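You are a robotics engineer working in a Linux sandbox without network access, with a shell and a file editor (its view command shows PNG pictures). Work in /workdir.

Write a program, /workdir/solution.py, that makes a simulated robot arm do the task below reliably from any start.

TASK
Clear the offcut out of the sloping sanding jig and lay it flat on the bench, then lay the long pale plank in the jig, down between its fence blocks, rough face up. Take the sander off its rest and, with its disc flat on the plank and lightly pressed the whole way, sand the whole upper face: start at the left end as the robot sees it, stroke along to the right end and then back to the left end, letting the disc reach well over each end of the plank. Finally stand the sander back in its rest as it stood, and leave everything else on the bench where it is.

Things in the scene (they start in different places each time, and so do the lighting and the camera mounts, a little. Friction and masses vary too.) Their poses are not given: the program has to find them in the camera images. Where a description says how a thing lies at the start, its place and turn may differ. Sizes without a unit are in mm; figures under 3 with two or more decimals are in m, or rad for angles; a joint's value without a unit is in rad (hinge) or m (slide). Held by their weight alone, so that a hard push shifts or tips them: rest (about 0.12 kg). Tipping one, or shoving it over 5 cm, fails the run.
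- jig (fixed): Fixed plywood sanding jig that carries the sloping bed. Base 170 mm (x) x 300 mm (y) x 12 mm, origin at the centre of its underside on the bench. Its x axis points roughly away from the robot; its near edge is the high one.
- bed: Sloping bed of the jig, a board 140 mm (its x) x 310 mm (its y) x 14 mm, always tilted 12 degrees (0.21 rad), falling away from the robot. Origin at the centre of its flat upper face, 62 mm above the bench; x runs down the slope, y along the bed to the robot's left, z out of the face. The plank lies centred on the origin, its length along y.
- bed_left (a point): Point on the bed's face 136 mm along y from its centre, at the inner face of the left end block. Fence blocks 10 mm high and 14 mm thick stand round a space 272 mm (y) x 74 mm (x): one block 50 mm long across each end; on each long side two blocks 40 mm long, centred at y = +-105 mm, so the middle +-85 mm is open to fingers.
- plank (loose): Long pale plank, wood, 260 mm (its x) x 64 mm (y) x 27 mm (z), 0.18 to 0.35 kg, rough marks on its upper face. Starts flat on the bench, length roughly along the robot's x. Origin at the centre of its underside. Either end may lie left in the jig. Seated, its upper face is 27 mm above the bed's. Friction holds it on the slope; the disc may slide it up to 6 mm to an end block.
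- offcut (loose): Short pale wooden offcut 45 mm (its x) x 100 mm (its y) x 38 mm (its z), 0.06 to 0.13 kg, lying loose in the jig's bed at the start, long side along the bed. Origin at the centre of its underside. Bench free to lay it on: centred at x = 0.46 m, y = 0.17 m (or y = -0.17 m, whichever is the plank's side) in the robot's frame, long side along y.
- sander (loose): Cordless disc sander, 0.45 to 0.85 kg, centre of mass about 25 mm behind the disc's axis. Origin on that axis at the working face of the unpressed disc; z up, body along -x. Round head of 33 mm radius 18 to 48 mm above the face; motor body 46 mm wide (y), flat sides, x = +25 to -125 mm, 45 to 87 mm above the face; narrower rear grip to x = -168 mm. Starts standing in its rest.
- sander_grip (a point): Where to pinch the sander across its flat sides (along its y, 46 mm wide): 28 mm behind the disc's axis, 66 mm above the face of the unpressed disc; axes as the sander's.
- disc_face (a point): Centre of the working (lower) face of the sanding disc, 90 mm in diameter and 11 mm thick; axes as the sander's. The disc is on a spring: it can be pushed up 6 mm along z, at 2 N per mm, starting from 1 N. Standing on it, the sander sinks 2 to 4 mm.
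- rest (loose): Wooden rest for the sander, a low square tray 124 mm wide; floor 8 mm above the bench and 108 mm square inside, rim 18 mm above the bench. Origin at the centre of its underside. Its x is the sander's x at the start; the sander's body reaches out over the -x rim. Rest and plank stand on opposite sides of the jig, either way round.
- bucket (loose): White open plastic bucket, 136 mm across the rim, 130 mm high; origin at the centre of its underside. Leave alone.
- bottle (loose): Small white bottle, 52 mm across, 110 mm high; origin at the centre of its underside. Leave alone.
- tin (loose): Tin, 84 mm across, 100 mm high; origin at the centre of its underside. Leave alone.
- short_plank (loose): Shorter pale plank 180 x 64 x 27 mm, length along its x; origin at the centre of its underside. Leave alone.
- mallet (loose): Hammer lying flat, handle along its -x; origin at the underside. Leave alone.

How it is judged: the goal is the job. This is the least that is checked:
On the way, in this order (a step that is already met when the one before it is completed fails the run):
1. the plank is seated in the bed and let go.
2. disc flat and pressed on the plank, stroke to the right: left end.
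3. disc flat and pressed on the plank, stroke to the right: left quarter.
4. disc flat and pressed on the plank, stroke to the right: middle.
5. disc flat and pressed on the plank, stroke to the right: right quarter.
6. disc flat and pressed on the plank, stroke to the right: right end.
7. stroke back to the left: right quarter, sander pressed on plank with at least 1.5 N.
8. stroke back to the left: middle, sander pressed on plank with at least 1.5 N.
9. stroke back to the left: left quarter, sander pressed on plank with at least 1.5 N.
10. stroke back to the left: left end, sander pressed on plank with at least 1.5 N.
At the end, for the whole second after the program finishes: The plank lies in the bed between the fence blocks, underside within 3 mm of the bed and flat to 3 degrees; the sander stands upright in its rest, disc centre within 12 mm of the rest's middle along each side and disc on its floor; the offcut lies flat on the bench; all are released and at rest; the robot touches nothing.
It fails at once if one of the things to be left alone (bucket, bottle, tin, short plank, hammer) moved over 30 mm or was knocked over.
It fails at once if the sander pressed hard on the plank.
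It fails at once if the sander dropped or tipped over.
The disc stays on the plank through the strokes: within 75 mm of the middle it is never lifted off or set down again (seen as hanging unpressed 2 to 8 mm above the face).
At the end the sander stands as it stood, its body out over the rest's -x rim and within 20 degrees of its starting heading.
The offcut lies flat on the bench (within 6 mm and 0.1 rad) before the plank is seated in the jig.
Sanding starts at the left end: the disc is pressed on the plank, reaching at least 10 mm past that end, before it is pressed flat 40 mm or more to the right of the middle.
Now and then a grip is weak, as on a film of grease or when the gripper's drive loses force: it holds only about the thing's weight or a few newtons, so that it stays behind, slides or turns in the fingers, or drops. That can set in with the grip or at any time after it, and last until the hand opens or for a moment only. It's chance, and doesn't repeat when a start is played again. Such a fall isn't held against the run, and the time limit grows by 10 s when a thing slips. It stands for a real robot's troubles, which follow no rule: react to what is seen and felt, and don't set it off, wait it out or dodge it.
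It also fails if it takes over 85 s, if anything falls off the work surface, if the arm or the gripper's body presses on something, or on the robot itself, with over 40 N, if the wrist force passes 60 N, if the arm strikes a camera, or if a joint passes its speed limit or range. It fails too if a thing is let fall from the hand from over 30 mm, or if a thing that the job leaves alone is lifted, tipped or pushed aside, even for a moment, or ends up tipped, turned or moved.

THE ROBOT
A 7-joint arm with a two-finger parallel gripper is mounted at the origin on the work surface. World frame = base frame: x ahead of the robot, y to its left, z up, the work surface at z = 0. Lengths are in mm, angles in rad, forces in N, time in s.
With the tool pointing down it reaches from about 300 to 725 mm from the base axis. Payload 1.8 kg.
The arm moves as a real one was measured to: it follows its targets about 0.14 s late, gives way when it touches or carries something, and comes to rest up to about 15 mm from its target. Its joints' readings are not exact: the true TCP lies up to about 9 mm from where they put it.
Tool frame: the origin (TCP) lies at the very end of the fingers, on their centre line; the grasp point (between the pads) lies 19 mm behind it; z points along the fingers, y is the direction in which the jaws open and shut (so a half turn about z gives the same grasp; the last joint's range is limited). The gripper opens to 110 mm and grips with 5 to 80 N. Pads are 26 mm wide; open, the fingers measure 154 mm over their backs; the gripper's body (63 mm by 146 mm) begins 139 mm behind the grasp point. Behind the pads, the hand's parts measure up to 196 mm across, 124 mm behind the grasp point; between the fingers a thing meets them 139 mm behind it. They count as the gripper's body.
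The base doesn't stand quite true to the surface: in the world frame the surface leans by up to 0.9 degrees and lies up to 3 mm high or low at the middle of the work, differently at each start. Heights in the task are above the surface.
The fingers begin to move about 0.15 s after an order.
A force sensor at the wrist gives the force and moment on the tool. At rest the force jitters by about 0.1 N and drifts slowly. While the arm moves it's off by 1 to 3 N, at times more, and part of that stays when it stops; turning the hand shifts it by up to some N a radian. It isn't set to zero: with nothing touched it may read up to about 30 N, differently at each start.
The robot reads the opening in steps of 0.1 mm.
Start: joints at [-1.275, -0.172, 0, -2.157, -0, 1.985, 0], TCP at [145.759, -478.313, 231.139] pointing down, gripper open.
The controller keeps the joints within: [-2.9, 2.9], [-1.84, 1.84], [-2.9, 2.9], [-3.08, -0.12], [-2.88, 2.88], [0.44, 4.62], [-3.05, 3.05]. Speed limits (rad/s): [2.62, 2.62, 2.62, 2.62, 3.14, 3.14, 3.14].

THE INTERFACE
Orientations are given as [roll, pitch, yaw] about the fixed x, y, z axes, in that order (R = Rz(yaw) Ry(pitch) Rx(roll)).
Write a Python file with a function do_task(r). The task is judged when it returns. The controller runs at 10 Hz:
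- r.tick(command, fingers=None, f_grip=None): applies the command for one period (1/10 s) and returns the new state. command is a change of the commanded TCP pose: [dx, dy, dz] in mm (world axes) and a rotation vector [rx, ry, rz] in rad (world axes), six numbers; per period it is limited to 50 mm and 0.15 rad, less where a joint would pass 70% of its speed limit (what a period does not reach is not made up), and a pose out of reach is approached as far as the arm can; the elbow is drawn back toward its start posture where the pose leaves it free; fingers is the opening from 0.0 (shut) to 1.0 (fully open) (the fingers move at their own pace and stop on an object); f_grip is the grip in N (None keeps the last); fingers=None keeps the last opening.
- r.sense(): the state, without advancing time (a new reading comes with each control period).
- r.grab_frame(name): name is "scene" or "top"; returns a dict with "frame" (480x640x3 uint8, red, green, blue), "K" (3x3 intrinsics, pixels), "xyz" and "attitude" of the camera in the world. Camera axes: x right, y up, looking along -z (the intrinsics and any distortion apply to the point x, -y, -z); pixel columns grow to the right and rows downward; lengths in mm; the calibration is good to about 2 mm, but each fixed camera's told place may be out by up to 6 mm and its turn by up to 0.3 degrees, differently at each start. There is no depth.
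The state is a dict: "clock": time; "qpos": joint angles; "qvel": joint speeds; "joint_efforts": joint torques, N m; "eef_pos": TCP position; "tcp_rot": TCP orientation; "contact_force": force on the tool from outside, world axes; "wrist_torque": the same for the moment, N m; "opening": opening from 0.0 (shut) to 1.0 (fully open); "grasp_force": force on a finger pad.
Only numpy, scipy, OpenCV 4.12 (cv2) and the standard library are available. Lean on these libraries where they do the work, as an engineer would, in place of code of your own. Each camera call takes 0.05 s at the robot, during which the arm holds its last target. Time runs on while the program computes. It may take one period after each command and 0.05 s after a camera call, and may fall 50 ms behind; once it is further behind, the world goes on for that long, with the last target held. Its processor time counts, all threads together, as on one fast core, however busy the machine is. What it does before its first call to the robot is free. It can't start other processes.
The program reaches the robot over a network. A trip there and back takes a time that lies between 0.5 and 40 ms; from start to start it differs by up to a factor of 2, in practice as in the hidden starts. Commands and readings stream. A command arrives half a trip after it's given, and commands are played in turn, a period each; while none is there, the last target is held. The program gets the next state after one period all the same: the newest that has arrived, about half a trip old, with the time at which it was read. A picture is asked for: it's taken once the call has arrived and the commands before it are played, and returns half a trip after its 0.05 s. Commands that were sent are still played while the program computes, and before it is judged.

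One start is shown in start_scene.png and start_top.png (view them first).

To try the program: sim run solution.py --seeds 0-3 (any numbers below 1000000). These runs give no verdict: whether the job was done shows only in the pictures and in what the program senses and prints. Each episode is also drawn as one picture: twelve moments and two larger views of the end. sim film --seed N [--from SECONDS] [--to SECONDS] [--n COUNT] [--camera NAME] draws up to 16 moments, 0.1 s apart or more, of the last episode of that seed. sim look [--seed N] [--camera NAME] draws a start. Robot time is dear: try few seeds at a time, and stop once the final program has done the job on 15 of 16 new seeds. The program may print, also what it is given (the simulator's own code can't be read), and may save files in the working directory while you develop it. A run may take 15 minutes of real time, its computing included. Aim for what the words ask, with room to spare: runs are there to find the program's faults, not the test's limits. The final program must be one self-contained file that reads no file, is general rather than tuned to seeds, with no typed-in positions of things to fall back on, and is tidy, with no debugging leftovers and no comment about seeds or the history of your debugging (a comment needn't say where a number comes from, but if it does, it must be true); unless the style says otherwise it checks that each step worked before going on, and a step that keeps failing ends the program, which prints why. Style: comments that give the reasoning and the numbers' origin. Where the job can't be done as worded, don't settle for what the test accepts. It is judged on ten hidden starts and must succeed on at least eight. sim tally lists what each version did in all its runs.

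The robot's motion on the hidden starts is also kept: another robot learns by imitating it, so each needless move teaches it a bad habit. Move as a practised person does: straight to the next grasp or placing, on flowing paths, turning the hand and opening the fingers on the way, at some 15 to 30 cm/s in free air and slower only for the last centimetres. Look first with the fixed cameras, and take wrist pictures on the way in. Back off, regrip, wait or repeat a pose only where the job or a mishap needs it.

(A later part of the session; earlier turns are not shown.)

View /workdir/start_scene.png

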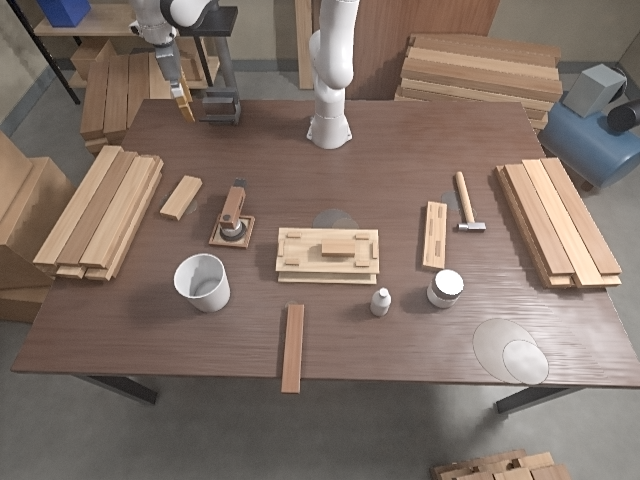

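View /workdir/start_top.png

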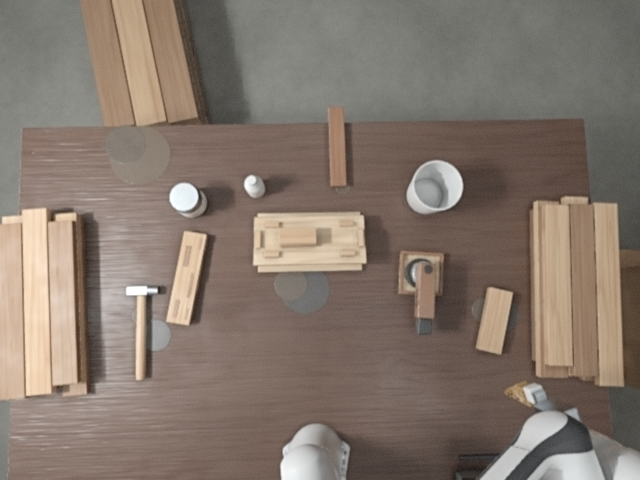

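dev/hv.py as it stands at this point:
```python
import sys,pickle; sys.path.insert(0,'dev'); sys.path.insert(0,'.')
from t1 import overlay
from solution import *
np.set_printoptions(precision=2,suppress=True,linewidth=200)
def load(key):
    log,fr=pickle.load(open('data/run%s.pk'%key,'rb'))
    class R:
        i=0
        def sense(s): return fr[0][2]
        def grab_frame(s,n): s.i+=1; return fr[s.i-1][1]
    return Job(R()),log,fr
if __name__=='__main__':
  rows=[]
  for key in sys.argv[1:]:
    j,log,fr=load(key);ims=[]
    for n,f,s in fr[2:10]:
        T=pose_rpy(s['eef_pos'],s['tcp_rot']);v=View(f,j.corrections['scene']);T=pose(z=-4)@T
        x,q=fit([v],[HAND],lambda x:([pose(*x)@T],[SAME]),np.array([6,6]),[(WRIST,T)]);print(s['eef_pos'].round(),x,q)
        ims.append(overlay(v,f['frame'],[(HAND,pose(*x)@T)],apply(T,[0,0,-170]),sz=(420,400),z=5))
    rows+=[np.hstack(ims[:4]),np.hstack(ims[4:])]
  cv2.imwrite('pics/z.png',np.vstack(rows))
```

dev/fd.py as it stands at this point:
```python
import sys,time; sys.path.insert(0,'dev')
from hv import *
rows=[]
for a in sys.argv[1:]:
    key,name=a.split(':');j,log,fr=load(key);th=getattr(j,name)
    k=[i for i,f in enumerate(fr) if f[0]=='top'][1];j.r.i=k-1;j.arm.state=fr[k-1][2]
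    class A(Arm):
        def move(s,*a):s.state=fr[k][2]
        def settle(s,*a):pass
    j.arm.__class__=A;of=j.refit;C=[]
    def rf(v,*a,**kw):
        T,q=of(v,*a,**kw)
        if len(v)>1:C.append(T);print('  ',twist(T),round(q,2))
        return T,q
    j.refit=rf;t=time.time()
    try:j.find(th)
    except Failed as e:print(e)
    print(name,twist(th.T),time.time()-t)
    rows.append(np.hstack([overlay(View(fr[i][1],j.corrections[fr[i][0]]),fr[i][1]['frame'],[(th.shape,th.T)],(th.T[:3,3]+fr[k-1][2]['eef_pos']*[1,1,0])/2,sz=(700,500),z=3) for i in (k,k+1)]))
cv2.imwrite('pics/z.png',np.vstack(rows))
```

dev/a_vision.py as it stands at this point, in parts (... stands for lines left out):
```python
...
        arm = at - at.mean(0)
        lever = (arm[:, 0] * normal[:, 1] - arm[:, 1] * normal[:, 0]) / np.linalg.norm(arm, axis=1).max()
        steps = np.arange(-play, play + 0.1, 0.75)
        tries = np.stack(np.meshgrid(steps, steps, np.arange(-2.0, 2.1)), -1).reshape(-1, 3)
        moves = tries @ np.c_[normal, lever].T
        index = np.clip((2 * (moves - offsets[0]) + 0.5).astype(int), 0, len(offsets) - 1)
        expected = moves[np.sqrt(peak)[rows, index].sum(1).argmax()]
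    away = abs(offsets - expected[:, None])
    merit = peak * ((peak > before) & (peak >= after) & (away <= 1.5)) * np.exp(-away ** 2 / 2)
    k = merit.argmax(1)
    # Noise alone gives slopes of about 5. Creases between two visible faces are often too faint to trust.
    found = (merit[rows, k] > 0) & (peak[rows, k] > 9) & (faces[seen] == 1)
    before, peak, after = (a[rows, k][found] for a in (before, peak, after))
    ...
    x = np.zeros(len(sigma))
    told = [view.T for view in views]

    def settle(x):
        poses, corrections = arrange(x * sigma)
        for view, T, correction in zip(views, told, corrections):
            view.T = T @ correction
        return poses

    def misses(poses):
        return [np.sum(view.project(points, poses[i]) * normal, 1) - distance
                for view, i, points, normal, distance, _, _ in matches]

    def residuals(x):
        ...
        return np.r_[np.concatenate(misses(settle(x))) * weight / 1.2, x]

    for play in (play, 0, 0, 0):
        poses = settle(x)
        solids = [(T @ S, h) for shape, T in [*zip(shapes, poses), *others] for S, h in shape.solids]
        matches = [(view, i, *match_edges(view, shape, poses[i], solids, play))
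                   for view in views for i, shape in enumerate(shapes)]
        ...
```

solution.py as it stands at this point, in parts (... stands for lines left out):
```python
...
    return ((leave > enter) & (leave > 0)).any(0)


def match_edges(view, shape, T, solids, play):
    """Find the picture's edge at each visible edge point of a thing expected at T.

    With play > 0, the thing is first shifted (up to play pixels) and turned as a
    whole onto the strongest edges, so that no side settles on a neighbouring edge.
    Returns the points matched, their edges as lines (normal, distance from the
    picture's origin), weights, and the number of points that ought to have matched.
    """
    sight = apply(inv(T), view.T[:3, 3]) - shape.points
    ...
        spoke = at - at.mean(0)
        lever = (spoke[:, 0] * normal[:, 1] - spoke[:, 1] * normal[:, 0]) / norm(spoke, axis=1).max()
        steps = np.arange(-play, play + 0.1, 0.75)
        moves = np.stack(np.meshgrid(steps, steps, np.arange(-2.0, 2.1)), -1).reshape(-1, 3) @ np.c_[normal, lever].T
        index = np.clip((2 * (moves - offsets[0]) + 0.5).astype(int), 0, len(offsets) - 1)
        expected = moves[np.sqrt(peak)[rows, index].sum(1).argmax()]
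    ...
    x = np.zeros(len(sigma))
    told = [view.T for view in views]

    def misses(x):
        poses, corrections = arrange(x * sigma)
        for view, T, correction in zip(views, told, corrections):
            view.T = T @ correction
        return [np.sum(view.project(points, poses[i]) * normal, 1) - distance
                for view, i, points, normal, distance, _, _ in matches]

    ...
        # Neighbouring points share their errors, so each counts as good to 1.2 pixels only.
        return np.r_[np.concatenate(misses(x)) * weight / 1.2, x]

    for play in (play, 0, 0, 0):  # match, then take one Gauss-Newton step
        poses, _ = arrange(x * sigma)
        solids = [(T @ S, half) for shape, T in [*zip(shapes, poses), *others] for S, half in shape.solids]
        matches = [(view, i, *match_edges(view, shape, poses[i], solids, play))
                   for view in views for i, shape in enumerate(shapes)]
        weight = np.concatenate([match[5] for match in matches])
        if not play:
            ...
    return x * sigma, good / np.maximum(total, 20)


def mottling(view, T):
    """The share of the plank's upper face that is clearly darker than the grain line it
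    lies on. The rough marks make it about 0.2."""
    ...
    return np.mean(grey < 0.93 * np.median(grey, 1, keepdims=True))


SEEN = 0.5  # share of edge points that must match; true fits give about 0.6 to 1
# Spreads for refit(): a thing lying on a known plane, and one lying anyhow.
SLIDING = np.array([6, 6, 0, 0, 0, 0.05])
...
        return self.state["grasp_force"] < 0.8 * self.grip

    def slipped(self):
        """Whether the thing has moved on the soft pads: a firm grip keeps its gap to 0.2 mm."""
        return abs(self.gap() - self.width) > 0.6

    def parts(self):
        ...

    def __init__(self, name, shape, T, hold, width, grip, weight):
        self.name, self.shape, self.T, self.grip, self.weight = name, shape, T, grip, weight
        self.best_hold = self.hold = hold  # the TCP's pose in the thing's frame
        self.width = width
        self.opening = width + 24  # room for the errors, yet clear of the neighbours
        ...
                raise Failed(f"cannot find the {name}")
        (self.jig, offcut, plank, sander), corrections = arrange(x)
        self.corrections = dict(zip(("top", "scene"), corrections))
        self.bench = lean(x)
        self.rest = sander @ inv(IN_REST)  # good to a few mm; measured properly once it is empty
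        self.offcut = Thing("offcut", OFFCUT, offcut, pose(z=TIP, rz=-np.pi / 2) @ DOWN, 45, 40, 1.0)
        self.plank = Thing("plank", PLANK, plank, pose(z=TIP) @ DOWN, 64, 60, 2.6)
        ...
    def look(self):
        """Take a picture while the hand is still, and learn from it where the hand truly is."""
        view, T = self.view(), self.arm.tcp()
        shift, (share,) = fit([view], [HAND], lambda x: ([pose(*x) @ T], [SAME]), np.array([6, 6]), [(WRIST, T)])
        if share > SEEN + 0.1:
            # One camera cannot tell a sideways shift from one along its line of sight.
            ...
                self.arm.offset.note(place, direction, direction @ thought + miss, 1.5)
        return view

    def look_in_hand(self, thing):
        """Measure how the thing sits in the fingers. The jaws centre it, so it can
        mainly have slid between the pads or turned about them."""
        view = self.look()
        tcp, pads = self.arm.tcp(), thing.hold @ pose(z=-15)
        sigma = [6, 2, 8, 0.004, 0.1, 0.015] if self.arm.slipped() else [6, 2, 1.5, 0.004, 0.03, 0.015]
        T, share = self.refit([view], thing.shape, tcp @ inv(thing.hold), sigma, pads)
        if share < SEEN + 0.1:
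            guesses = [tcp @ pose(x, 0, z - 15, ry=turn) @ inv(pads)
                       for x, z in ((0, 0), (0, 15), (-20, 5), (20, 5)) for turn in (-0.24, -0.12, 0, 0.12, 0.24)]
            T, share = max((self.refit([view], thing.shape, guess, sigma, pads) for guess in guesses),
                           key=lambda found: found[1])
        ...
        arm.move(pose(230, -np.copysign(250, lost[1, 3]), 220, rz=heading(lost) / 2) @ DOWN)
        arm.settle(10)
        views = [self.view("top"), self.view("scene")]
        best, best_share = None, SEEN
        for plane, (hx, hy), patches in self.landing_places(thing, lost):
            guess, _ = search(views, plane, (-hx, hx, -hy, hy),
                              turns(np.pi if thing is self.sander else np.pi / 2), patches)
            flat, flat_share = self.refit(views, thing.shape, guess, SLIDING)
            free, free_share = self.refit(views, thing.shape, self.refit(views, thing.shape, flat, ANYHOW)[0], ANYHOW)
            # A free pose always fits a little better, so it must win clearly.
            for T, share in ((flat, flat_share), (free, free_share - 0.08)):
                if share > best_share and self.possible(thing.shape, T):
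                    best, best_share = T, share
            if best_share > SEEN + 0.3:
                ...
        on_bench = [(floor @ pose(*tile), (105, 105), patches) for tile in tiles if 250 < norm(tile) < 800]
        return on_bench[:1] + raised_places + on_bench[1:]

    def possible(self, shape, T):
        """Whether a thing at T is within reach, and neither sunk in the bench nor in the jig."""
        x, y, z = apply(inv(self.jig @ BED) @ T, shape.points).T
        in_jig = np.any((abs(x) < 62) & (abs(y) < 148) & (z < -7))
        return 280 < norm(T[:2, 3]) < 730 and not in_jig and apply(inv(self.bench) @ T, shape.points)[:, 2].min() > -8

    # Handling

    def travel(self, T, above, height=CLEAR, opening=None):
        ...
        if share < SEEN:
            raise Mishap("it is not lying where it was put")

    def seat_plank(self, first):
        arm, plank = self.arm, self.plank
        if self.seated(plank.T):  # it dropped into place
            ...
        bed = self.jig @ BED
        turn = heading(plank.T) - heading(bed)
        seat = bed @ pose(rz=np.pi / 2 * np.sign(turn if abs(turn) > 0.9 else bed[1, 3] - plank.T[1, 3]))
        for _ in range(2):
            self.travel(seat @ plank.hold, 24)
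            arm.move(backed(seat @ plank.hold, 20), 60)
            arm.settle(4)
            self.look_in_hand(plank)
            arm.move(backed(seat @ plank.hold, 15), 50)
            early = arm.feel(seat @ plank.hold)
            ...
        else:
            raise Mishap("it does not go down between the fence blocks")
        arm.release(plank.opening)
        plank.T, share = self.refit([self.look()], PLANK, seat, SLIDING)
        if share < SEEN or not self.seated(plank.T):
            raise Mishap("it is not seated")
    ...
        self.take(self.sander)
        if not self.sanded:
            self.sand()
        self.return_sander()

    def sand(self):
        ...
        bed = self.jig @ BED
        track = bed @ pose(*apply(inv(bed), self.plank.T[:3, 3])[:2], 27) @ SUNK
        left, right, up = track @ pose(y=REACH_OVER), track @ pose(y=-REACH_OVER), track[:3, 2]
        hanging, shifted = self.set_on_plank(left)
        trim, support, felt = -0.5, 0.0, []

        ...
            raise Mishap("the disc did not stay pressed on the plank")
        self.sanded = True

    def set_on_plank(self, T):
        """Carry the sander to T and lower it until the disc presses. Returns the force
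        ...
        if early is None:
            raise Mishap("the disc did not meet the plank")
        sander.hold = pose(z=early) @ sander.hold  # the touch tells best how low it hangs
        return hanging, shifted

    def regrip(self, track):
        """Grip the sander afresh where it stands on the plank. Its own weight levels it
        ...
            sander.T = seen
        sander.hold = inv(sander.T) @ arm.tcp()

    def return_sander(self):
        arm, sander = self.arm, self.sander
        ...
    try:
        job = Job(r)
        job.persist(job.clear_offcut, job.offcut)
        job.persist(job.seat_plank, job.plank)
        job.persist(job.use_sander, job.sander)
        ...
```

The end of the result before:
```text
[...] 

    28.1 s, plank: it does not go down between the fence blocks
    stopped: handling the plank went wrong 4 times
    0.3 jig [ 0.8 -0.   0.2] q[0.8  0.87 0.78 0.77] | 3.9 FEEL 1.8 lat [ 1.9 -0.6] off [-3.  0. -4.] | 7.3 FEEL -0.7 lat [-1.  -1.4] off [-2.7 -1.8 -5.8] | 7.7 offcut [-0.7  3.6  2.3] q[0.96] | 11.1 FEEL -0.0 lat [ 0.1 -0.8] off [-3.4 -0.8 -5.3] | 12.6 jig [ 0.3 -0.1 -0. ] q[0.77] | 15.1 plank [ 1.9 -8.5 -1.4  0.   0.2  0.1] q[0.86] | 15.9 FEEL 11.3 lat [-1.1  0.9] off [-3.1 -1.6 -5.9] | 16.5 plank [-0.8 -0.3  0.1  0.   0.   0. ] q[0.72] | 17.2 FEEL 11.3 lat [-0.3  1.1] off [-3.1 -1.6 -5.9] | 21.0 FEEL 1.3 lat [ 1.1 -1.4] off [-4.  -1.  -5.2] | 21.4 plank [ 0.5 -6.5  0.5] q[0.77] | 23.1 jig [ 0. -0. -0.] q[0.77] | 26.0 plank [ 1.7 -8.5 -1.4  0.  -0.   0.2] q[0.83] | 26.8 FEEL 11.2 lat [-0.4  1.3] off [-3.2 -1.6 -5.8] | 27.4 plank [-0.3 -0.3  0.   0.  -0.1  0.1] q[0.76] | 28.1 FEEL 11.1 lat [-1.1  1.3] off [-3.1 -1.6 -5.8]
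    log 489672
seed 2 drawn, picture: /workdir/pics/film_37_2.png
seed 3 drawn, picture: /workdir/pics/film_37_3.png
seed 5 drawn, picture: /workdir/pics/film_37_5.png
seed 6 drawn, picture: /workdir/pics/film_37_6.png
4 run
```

```bash
cd /workdir; cat > dev/t4.py <<'E'
import sys; sys.path.insert(0,'dev')
from hv import *
j,log,fr=load('489672');n,f,s=fr[5];v=View(f,j.corrections['scene']);T=pose(-3.1,-1.6,-5.9)@pose_rpy(s['eef_pos'],s['tcp_rot'])@inv(pose(z=3)@DOWN)
r1=np.hstack([overlay(v,f['frame'],th,T[:3,3],sz=(750,400),z=6) for th in ([(FINGER,pose(z=-900))],[(PLANK,T)])])
rows=[r1]
for key,ks in (('445119',None),('449576',None)):
    j,log,fr=load(key);ks=[i for i,f in enumerate(fr) if f[0]=='top'][1:];print(ks,[round(f[2]['clock'],1) for f in fr])
    if key=='445119': ii=[ks[0],ks[0]+1,ks[1]+1]+[i for i,f in enumerate(fr) if 35<f[2]['clock']<44][:2]+[ks[2]+1]
    else: ii=[ks[0],ks[0]+1,ks[0]-1]
    ims=[overlay(View(fr[i][1],j.corrections[fr[i][0]]),fr[i][1]['frame'],[(FINGER,pose(z=-900))],j.jig[:3,3]+[-40,-80*(key!='x'),30],sz=(500,400),z=2.2) for i in ii]
    rows+=[np.hstack(ims[i:i+3]) for i in range(0,len(ims),3)]
cv2.imwrite('pics/z.png',np.vstack(rows))
E
python dev/t4.py
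```

View /workdir/pics/z.png

View /workdir/pics/film_37_3.png

```text
[8, 11, 19] [0.1, 0.1, 4.7, 7.8, 12.2, 12.8, 13.7, 16.6, 19.3, 19.3, 24.4, 27.2, 27.2, 32.7, 36.0, 37.4, 40.4, 43.2, 49.4, 52.3, 52.4, 58.0, 61.4, 66.1, 68.0, 71.5]
[9] [0.1, 0.1, 4.7, 7.9, 12.4, 15.8, 17.4, 21.4, 24.1, 26.4, 26.5]
```

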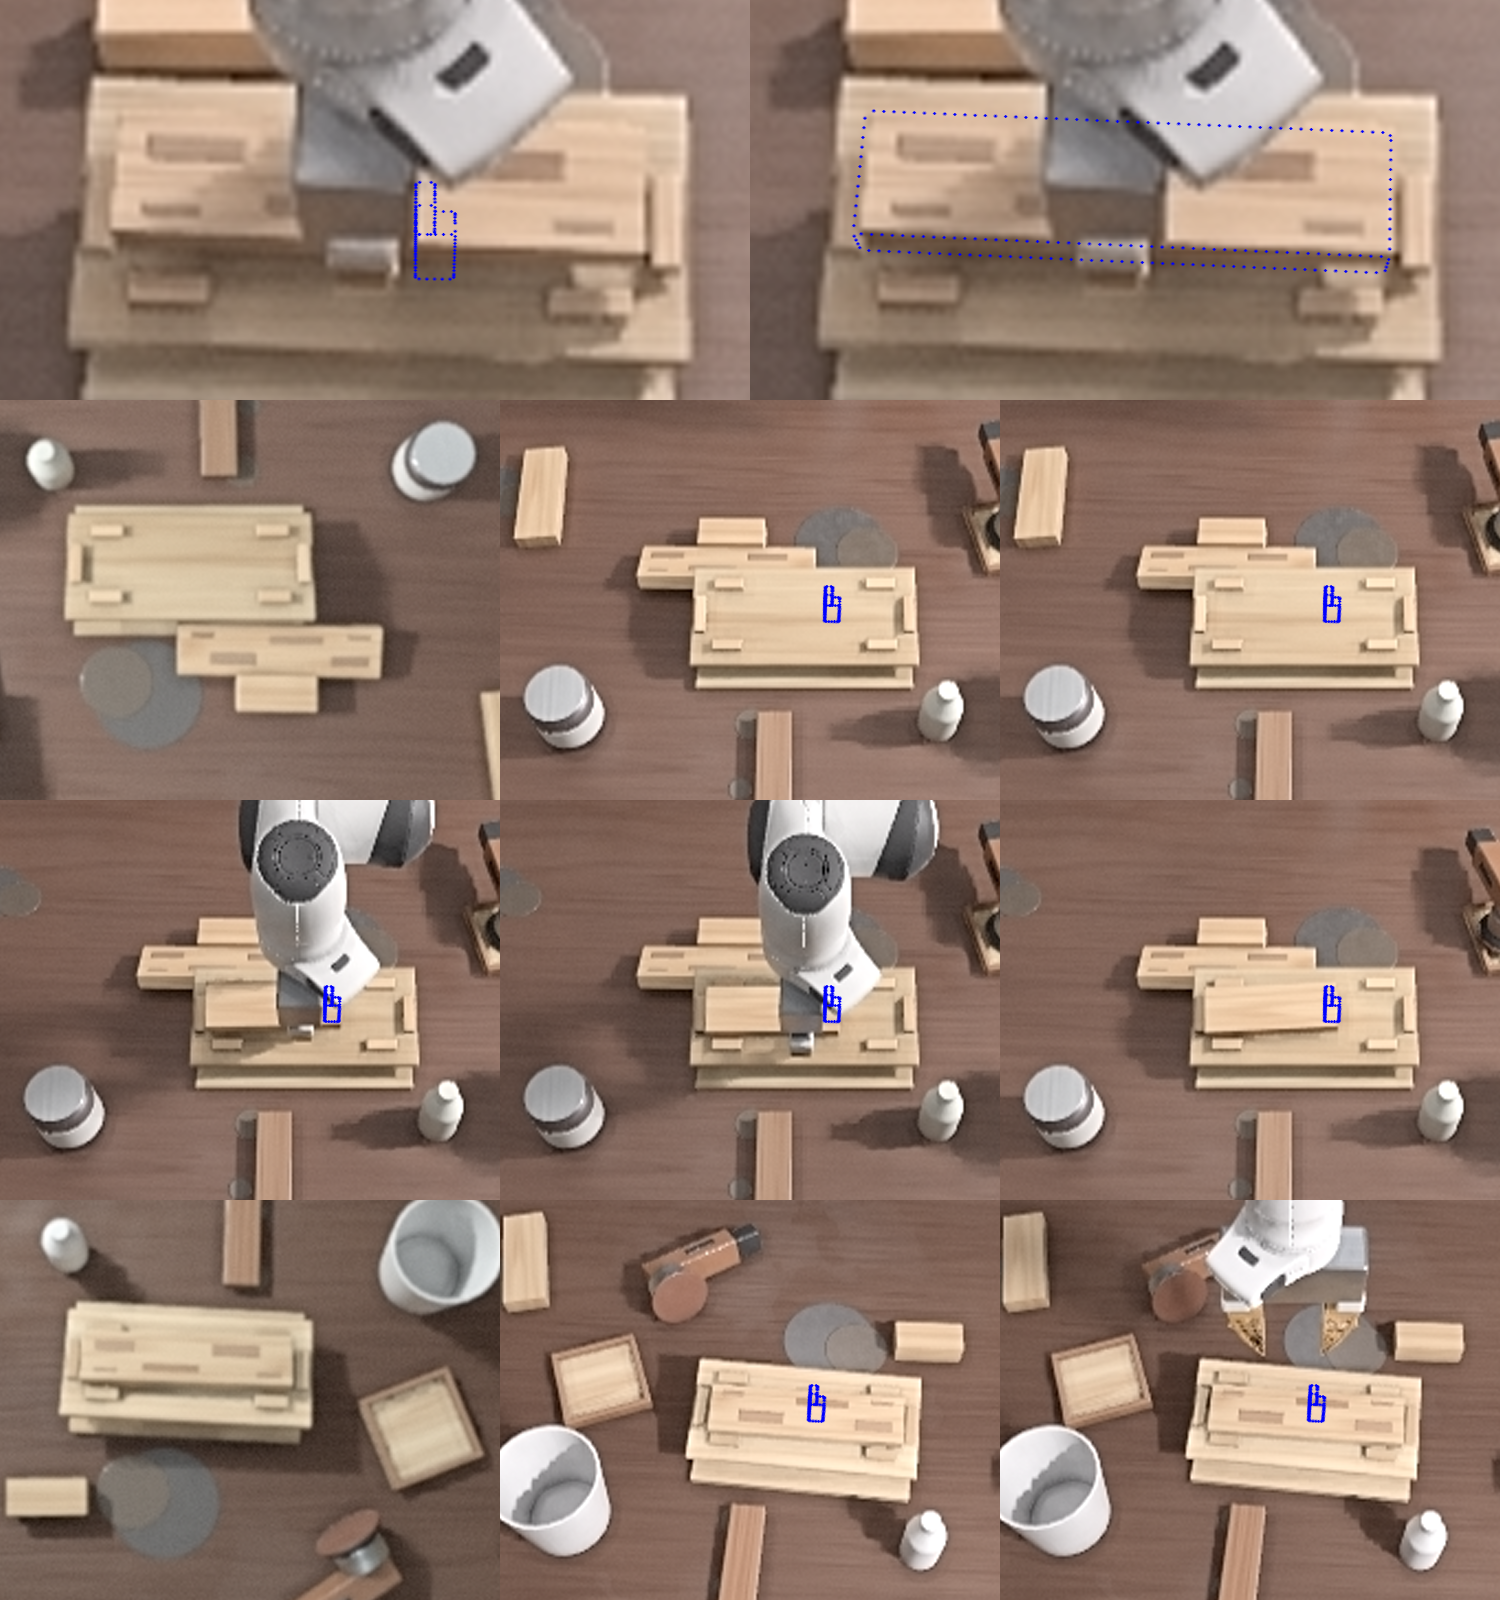

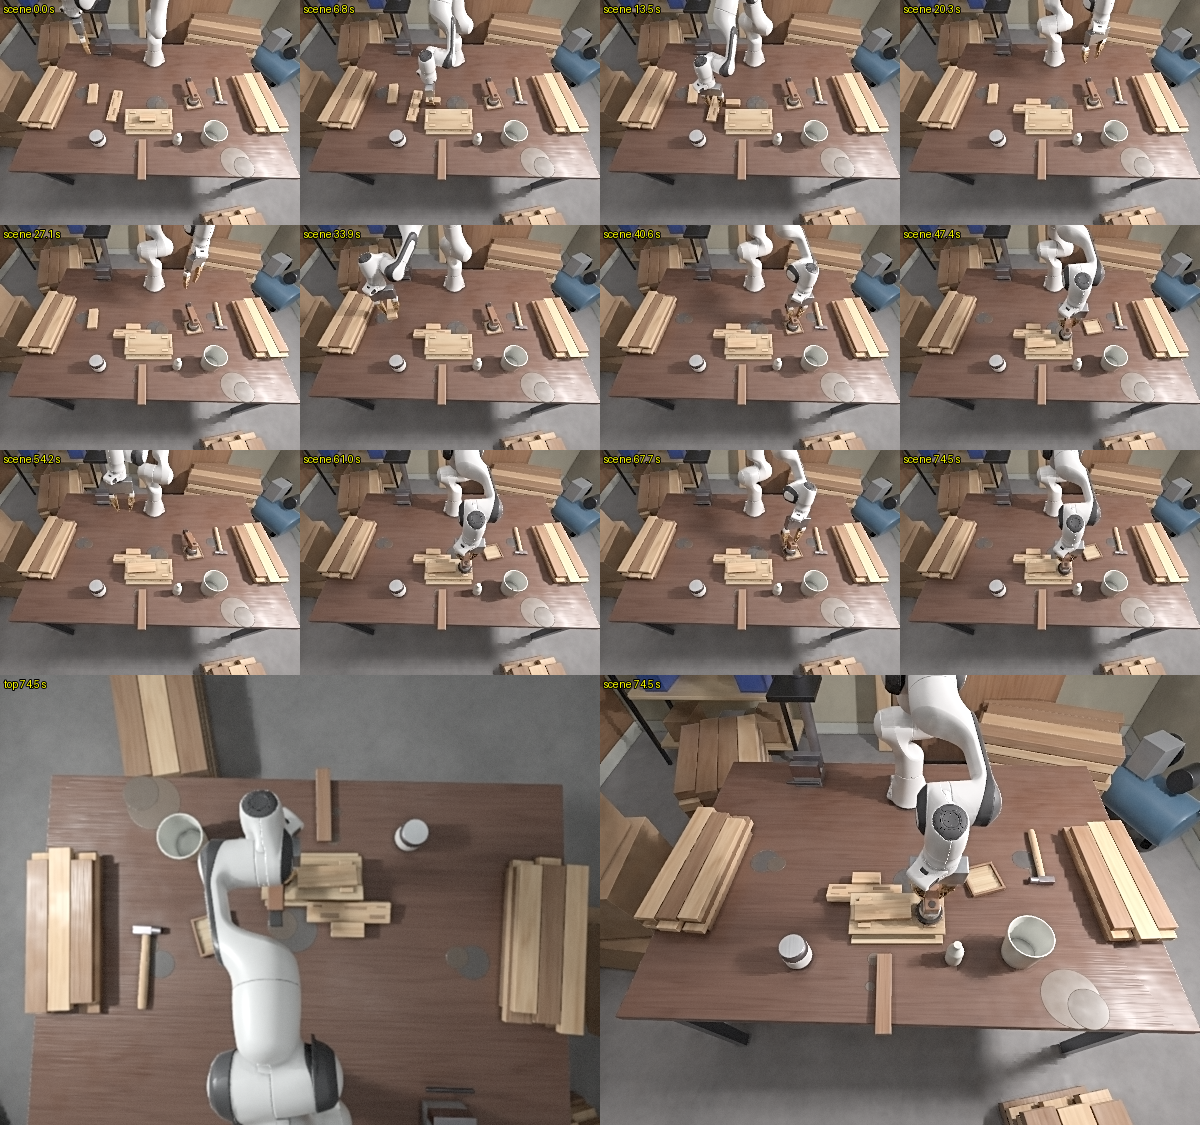

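```bash
cd /workdir; python - <<'E'
s=open('solution.py').read()
def rep(a,b):
    global s
    assert s.count(a)==1,(s.count(a),a)
    s=s.replace(a,b)
def between(a,b,new):
    global s
    i=s.index(a);j=s.index(b,i);s=s[:i]+new+s[j:]
rep("def match_edges(view, shape, T, solids, play):","def match_edges(view, shape, T, solids, play, doubt):")
rep('''    whole onto the strongest edges, so that no side settles on a neighbouring edge.
''','''    whole onto the strongest edges, so that no side settles on a neighbouring edge.
    doubt is the covariance of that shift, in pixels.
''')
between("        moves = np.stack(np.meshgrid(steps","    away = ",'''        tries = np.stack(np.meshgrid(steps, steps, np.arange(-2.0, 2.1)), -1).reshape(-1, 3)
        moves = tries @ np.c_[normal, lever].T
        index = np.clip((2 * (moves - offsets[0]) + 0.5).astype(int), 0, len(offsets) - 1)
        # A block's upper and lower edges are easily taken for each other, so an unlikely
        # shift must fit clearly better: by a sixth at three standard deviations.
        unlikely = np.sum(tries[:, :2] @ inv(doubt) * tries[:, :2], 1)
        expected = moves[(np.sqrt(peak)[rows, index].sum(1) * np.exp(-0.017 * unlikely)).argmax()]
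''')
rep('''    for play in (play, 0, 0, 0):  # match''','''    def centres(x):
        poses = settle(x)
        return np.ravel([view.project(shape.points.mean(0), T) for view in views for shape, T in zip(shapes, poses)])

    swings = approx_fprime(x, centres, 1e-3).reshape(len(views), len(shapes), 2, -1)
    doubts = swings @ swings.swapaxes(2, 3) + 0.3 ** 2 * np.eye(2)
    for play in (play, 0, 0, 0):  # match''')
rep('''    def misses(x):
        poses, corrections = arrange(x * sigma)
        for view, T, correction in zip(views, told, corrections):
            view.T = T @ correction
''','''    def settle(x):
        poses, corrections = arrange(x * sigma)
        for view, T, correction in zip(views, told, corrections):
            view.T = T @ correction
        return poses

    def misses(x):
        poses = settle(x)
''')
rep("        poses, _ = arrange(x * sigma)\n","        poses = settle(x)\n")
rep('''solids, play))
                   for view in views for i, shape''','''solids, play, doubts[k, i]))
                   for k, view in enumerate(views) for i, shape''')
rep("np.array([6, 6]), [(WRIST, T)])","np.array([4, 4]), [(WRIST, T)])")
rep("def look_in_hand(self, thing):","def look_in_hand(self, thing, sideways=2.0):")
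rep("        sigma = [6, 2, 8, 0.004, 0.1, 0.015] if self.arm.slipped() else [6, 2, 1.5, 0.004, 0.03, 0.015]\n",
"        down, turn = (8, 0.1) if self.arm.slipped() else (1.5, 0.03)\n        sigma = [6, sideways, down, 0.004, turn, 0.015]\n")
rep('''for x, z in ((0, 0), (0, 15), (-20, 5), (20, 5)) for turn in (-0.24, -0.12, 0, 0.12, 0.24)]''','''for x, z in ((0, 0), (0, 15), (-20, 5), (20, 5)) for ry in (-0.24, -0.12, 0, 0.12, 0.24)]''')
rep("pose(x, 0, z - 15, ry=turn)","pose(x, 0, z - 15, ry=ry)")
rep('''        for _ in range(2):
            self.travel(seat''','''        gripped = plank.hold
        for sideways in (2.0, 0.4):  # a second try trusts the jaws' centring more than the picture
            plank.hold = gripped
            self.travel(seat''')
rep("self.look_in_hand(plank)","self.look_in_hand(plank, sideways)")
rep("PLANK, seat, SLIDING)","PLANK, seat, SLIDING / 2)")
rep("keeps its gap to 0.2 mm.","keeps its gap to about 0.2 mm.")
rep("self.width) > 0.6","self.width) > 0.4")
rep("        return hanging, shifted\n","        return hanging, shifted or early > 5\n")
rep('''            for T, share in ((flat, flat_share), (free, free_share - 0.08)):
                if share > best_share and self.possible(thing.shape, T):''','''            for T, share in ((flat, flat_share), (free, free_share - 0.08)):
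                if share > best_share and self.possible(thing, T):''')
between("    def possible(","    # Handling",'''    def possible(self, thing, T):
        """Whether the thing may be at T: within reach, not sunk in the bench or the jig,
        and not a look-alike, such as the short plank, that lay there from the start."""
        points = apply(T, thing.shape.points)
        x, y, z = apply(inv(self.jig @ BED), points).T
        if (not 280 < norm(T[:2, 3]) < 730 or apply(inv(self.bench), points)[:, 2].min() < -10
                or np.any((abs(x) < 55) & (abs(y) < 145) & (z < -8))):
            return False
        on_jig = np.all(abs(apply(inv(self.jig), T[:3, 3])[:2]) < [110, 180])
        by_plank = np.all(abs(apply(inv(self.plank.start), T[:3, 3])[:2]) < [140, 50])
        if thing is self.sander or on_jig or by_plank:
            return True
        before, at_plank = (top_face(self.first_view, WOOD, shape, at)
                            for shape, at in ((thing.shape, T), (PLANK, self.plank.start)))
        return np.mean(before > 0.65 * np.median(at_plank)) < 0.5

''')
between("def mottling(","SEEN = 0.5",'''def top_face(view, channel, block, T):
    """One channel over a block's upper face, in rows that run along its x."""
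    hx, hy, top = block.points.max(0) - [8, 8, 0]
    grid = np.stack(np.meshgrid(np.arange(-hx, hx, 4), np.arange(-hy, hy, 3), top), -1)[:, :, 0]
    return cv2.remap(view.image[..., channel], np.float32(view.project(grid, T)), None, cv2.INTER_LINEAR)


def mottling(view, T):
    """The share of the plank's upper face that is clearly darker than the grain line it
    lies on. The rough marks make it about 0.2."""
    grey = top_face(view, GREY, PLANK, T)
    return np.mean(grey < 0.93 * np.median(grey, 1, keepdims=True))


''')
rep("        self.best_hold = self.hold = hold","        self.start = T\n        self.best_hold = self.hold = hold")
rep("        self.bench = lean(x)\n","        self.bench, self.first_view = lean(x), views[0]\n")
rep("best, best_share = None, SEEN\n","best, best_share = None, SEEN + 0.1\n")
open('solution.py','w').write(s)
E
cat > dev/t5.py <<'E'
import sys,glob; sys.path.insert(0,'dev')
from hv import *
for f in sorted(glob.glob('data/run*')):
    j,log,fr=load(f[8:-3])
    if len(log[0])<8: continue
    print(f[8:-3],end=': ')
    for n,im,s in fr[2:]:
        if n=='top':continue
        st=[l[7] for l in log if l[3]['clock']<=s['clock']+1e-6][-1]
        j.arm.state=s;j.r.grab_frame=lambda n:im;j.arm.width=j.arm.gap()
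        if st[1:3]==['settle','seat_plank'] or st[1] == 'settle' and st[2] in('sand','set_on_plank','return_sander'):
            th=j.plank if st[2]=='seat_plank' else j.sander;th.hold=th.best_hold
            j.look_in_hand(th);print(th.name[0],np.round(twist(th.hold@inv(th.best_hold))*[1,1,1,57,57,57],1)[[0,1,2,4,5]],end=' ')
        else: j.look()
    print()
E
python dev/t5.py; python dev/fd.py 445119:plank 447407:plank| grep -v "^   "
python - <<'E'
import sys,glob,pickle; sys.path.insert(0,'/workdir')
import solution
from solution import *
np.set_printoptions(precision=2,suppress=True,linewidth=200)
of=solution.fit
def ff(*a,**k):
    x,q=of(*a,**k);print(q,end=' ');return x,q
solution.fit=ff
for f in sorted(glob.glob('/workdir/data/g*')):
    d=pickle.load(open(f,'rb'))
    class R:
        def sense(s): return d['s']
        def grab_frame(s,n): return d[n][2]
    j=Job(R()); print(twist(inv(j.jig@BED)@j.offcut.T)[[0,1,5]],j.sander.T[:2,3],j.plank.T[:2,3],round(mottling(j.view('top'),j.plank.T),2))
E
```

```text
427428: p [-0.7  2.5 -0.5 -0.   0.1] s [-4.6 -0.3 -0.   0.6 -0.1] s [-1.9 -0.4  1.  -1.7 -0.6] 
445119: p [-2.6 -0.2 -0.3  1.  -1. ] s [-1.9  1.2  0.   0.2 -0.1] s [-4.6  1.4  0.8 -1.3  0.1] s [-5.5  1.7 -0.1  0.8  0.1] 
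447407: p [-0.3  1.9 -0.4 -0.2 -0.2] s [-1.8 -0.5  0.4 -0.5 -0. ] s [ 0.  -1.9  1.  -0.7  0.4] 
449576: p [-1.9  1.9 -0.1  0.2  0.1] 
451372: p [-0.6  2.  -0.3 -0.3 -0.1] s [-0.5 -0.  -0.2  0.4  0.1] s [ 2.1 -2.9  0.6 -0.8 -0. ] 
454774: p [ 1.  -0.7  0.   0.1  0.2] s [ 2.6 -0.2  0.5 -0.8  0.4] s [ 1.6  0.9 -0.3  0.7 -0.1] 
457103: p [ 6.4  1.5 -0.4  0.2 -0.1] s [ 0.5 -0.5 -0.3  0.7  0. ] s [ 1.1 -0.4  0.  -0.   0.3] 
489672: p [-2.5 -2.  -0.1  0.4  0. ] p [-1.4 -2.  -0.   0.1  0. ] p [ 1.3 -1.4  0.   0.1  0.1] p [ 0.4 -1.5  0.  -0.2  0.2] 
plank [ 508.51 -149.02   -0.66    0.     -0.01   -1.56] 0.3337099552154541
plank [592.3   -9.82  65.27  -0.11   0.22  -1.55] 5.144399166107178
[0.8  0.79 0.74 0.72] [ 0.58 -6.76  0.  ] [418.09 344.85] [ 470.37 -281.34] 0.2
[0.82 0.84 0.95 0.8 ] [ 1.23 36.67 -0.  ] [493.35 361.64] [ 426.73 -325.93] 0.2
[0.77 0.77 0.8  0.7 ] [ 0.54 18.2   0.  ] [ 505.09 -285.67] [504.79 302.28] 0.2
[0.79 0.94 0.94 0.8 ] [ 0.16 -6.62  0.01] [428.22 288.59] [ 480.09 -278.52] 0.22
[0.75 0.68 0.86 0.74] [  0.24 -10.9   -0.  ] [ 543.65 -315.7 ] [447.36 358.4 ] 0.2
[0.81 0.77 0.85 0.75] [  1.12 -11.69  -0.  ] [ 486.67 -335.2 ] [470.69 369.18] 0.18
[0.81 0.84 0.78 0.77] [ 1.45 11.68 -0.01] [442.44 364.13] [ 558.99 -279.89] 0.23
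[0.8  0.84 0.93 0.83] [  0.89 -10.41  -0.  ] [496.07 258.6 ] [ 503.17 -305.92] 0.22
[0.78 0.9  0.7  0.73] [ 0.52 33.18  0.  ] [ 551.54 -359.16] [484.25 306.73] 0.21
[0.83 0.93 0.92 0.74] [-0.59 36.88 -0.01] [475.43 337.7 ] [ 519.68 -308.56] 0.19
[0.75 0.88 0.85 0.74] [ -0.18 -24.91   0.  ] [466.12 373.89] [ 473.91 -284.35] 0.22
[0.78 0.94 0.93 0.77] [ 0.36 37.79 -0.  ] [404.19 371.82] [ 522.86 -369.78] 0.22
[0.84 0.83 0.89 0.82] [  1.02 -33.15  -0.  ] [536.06 317.37] [ 556.35 -277.09] 0.21
[0.74 0.76 0.76 0.76] [ 0.49 39.59 -0.  ] [ 484.76 -298.53] [446.11 306.12] 0.22
```

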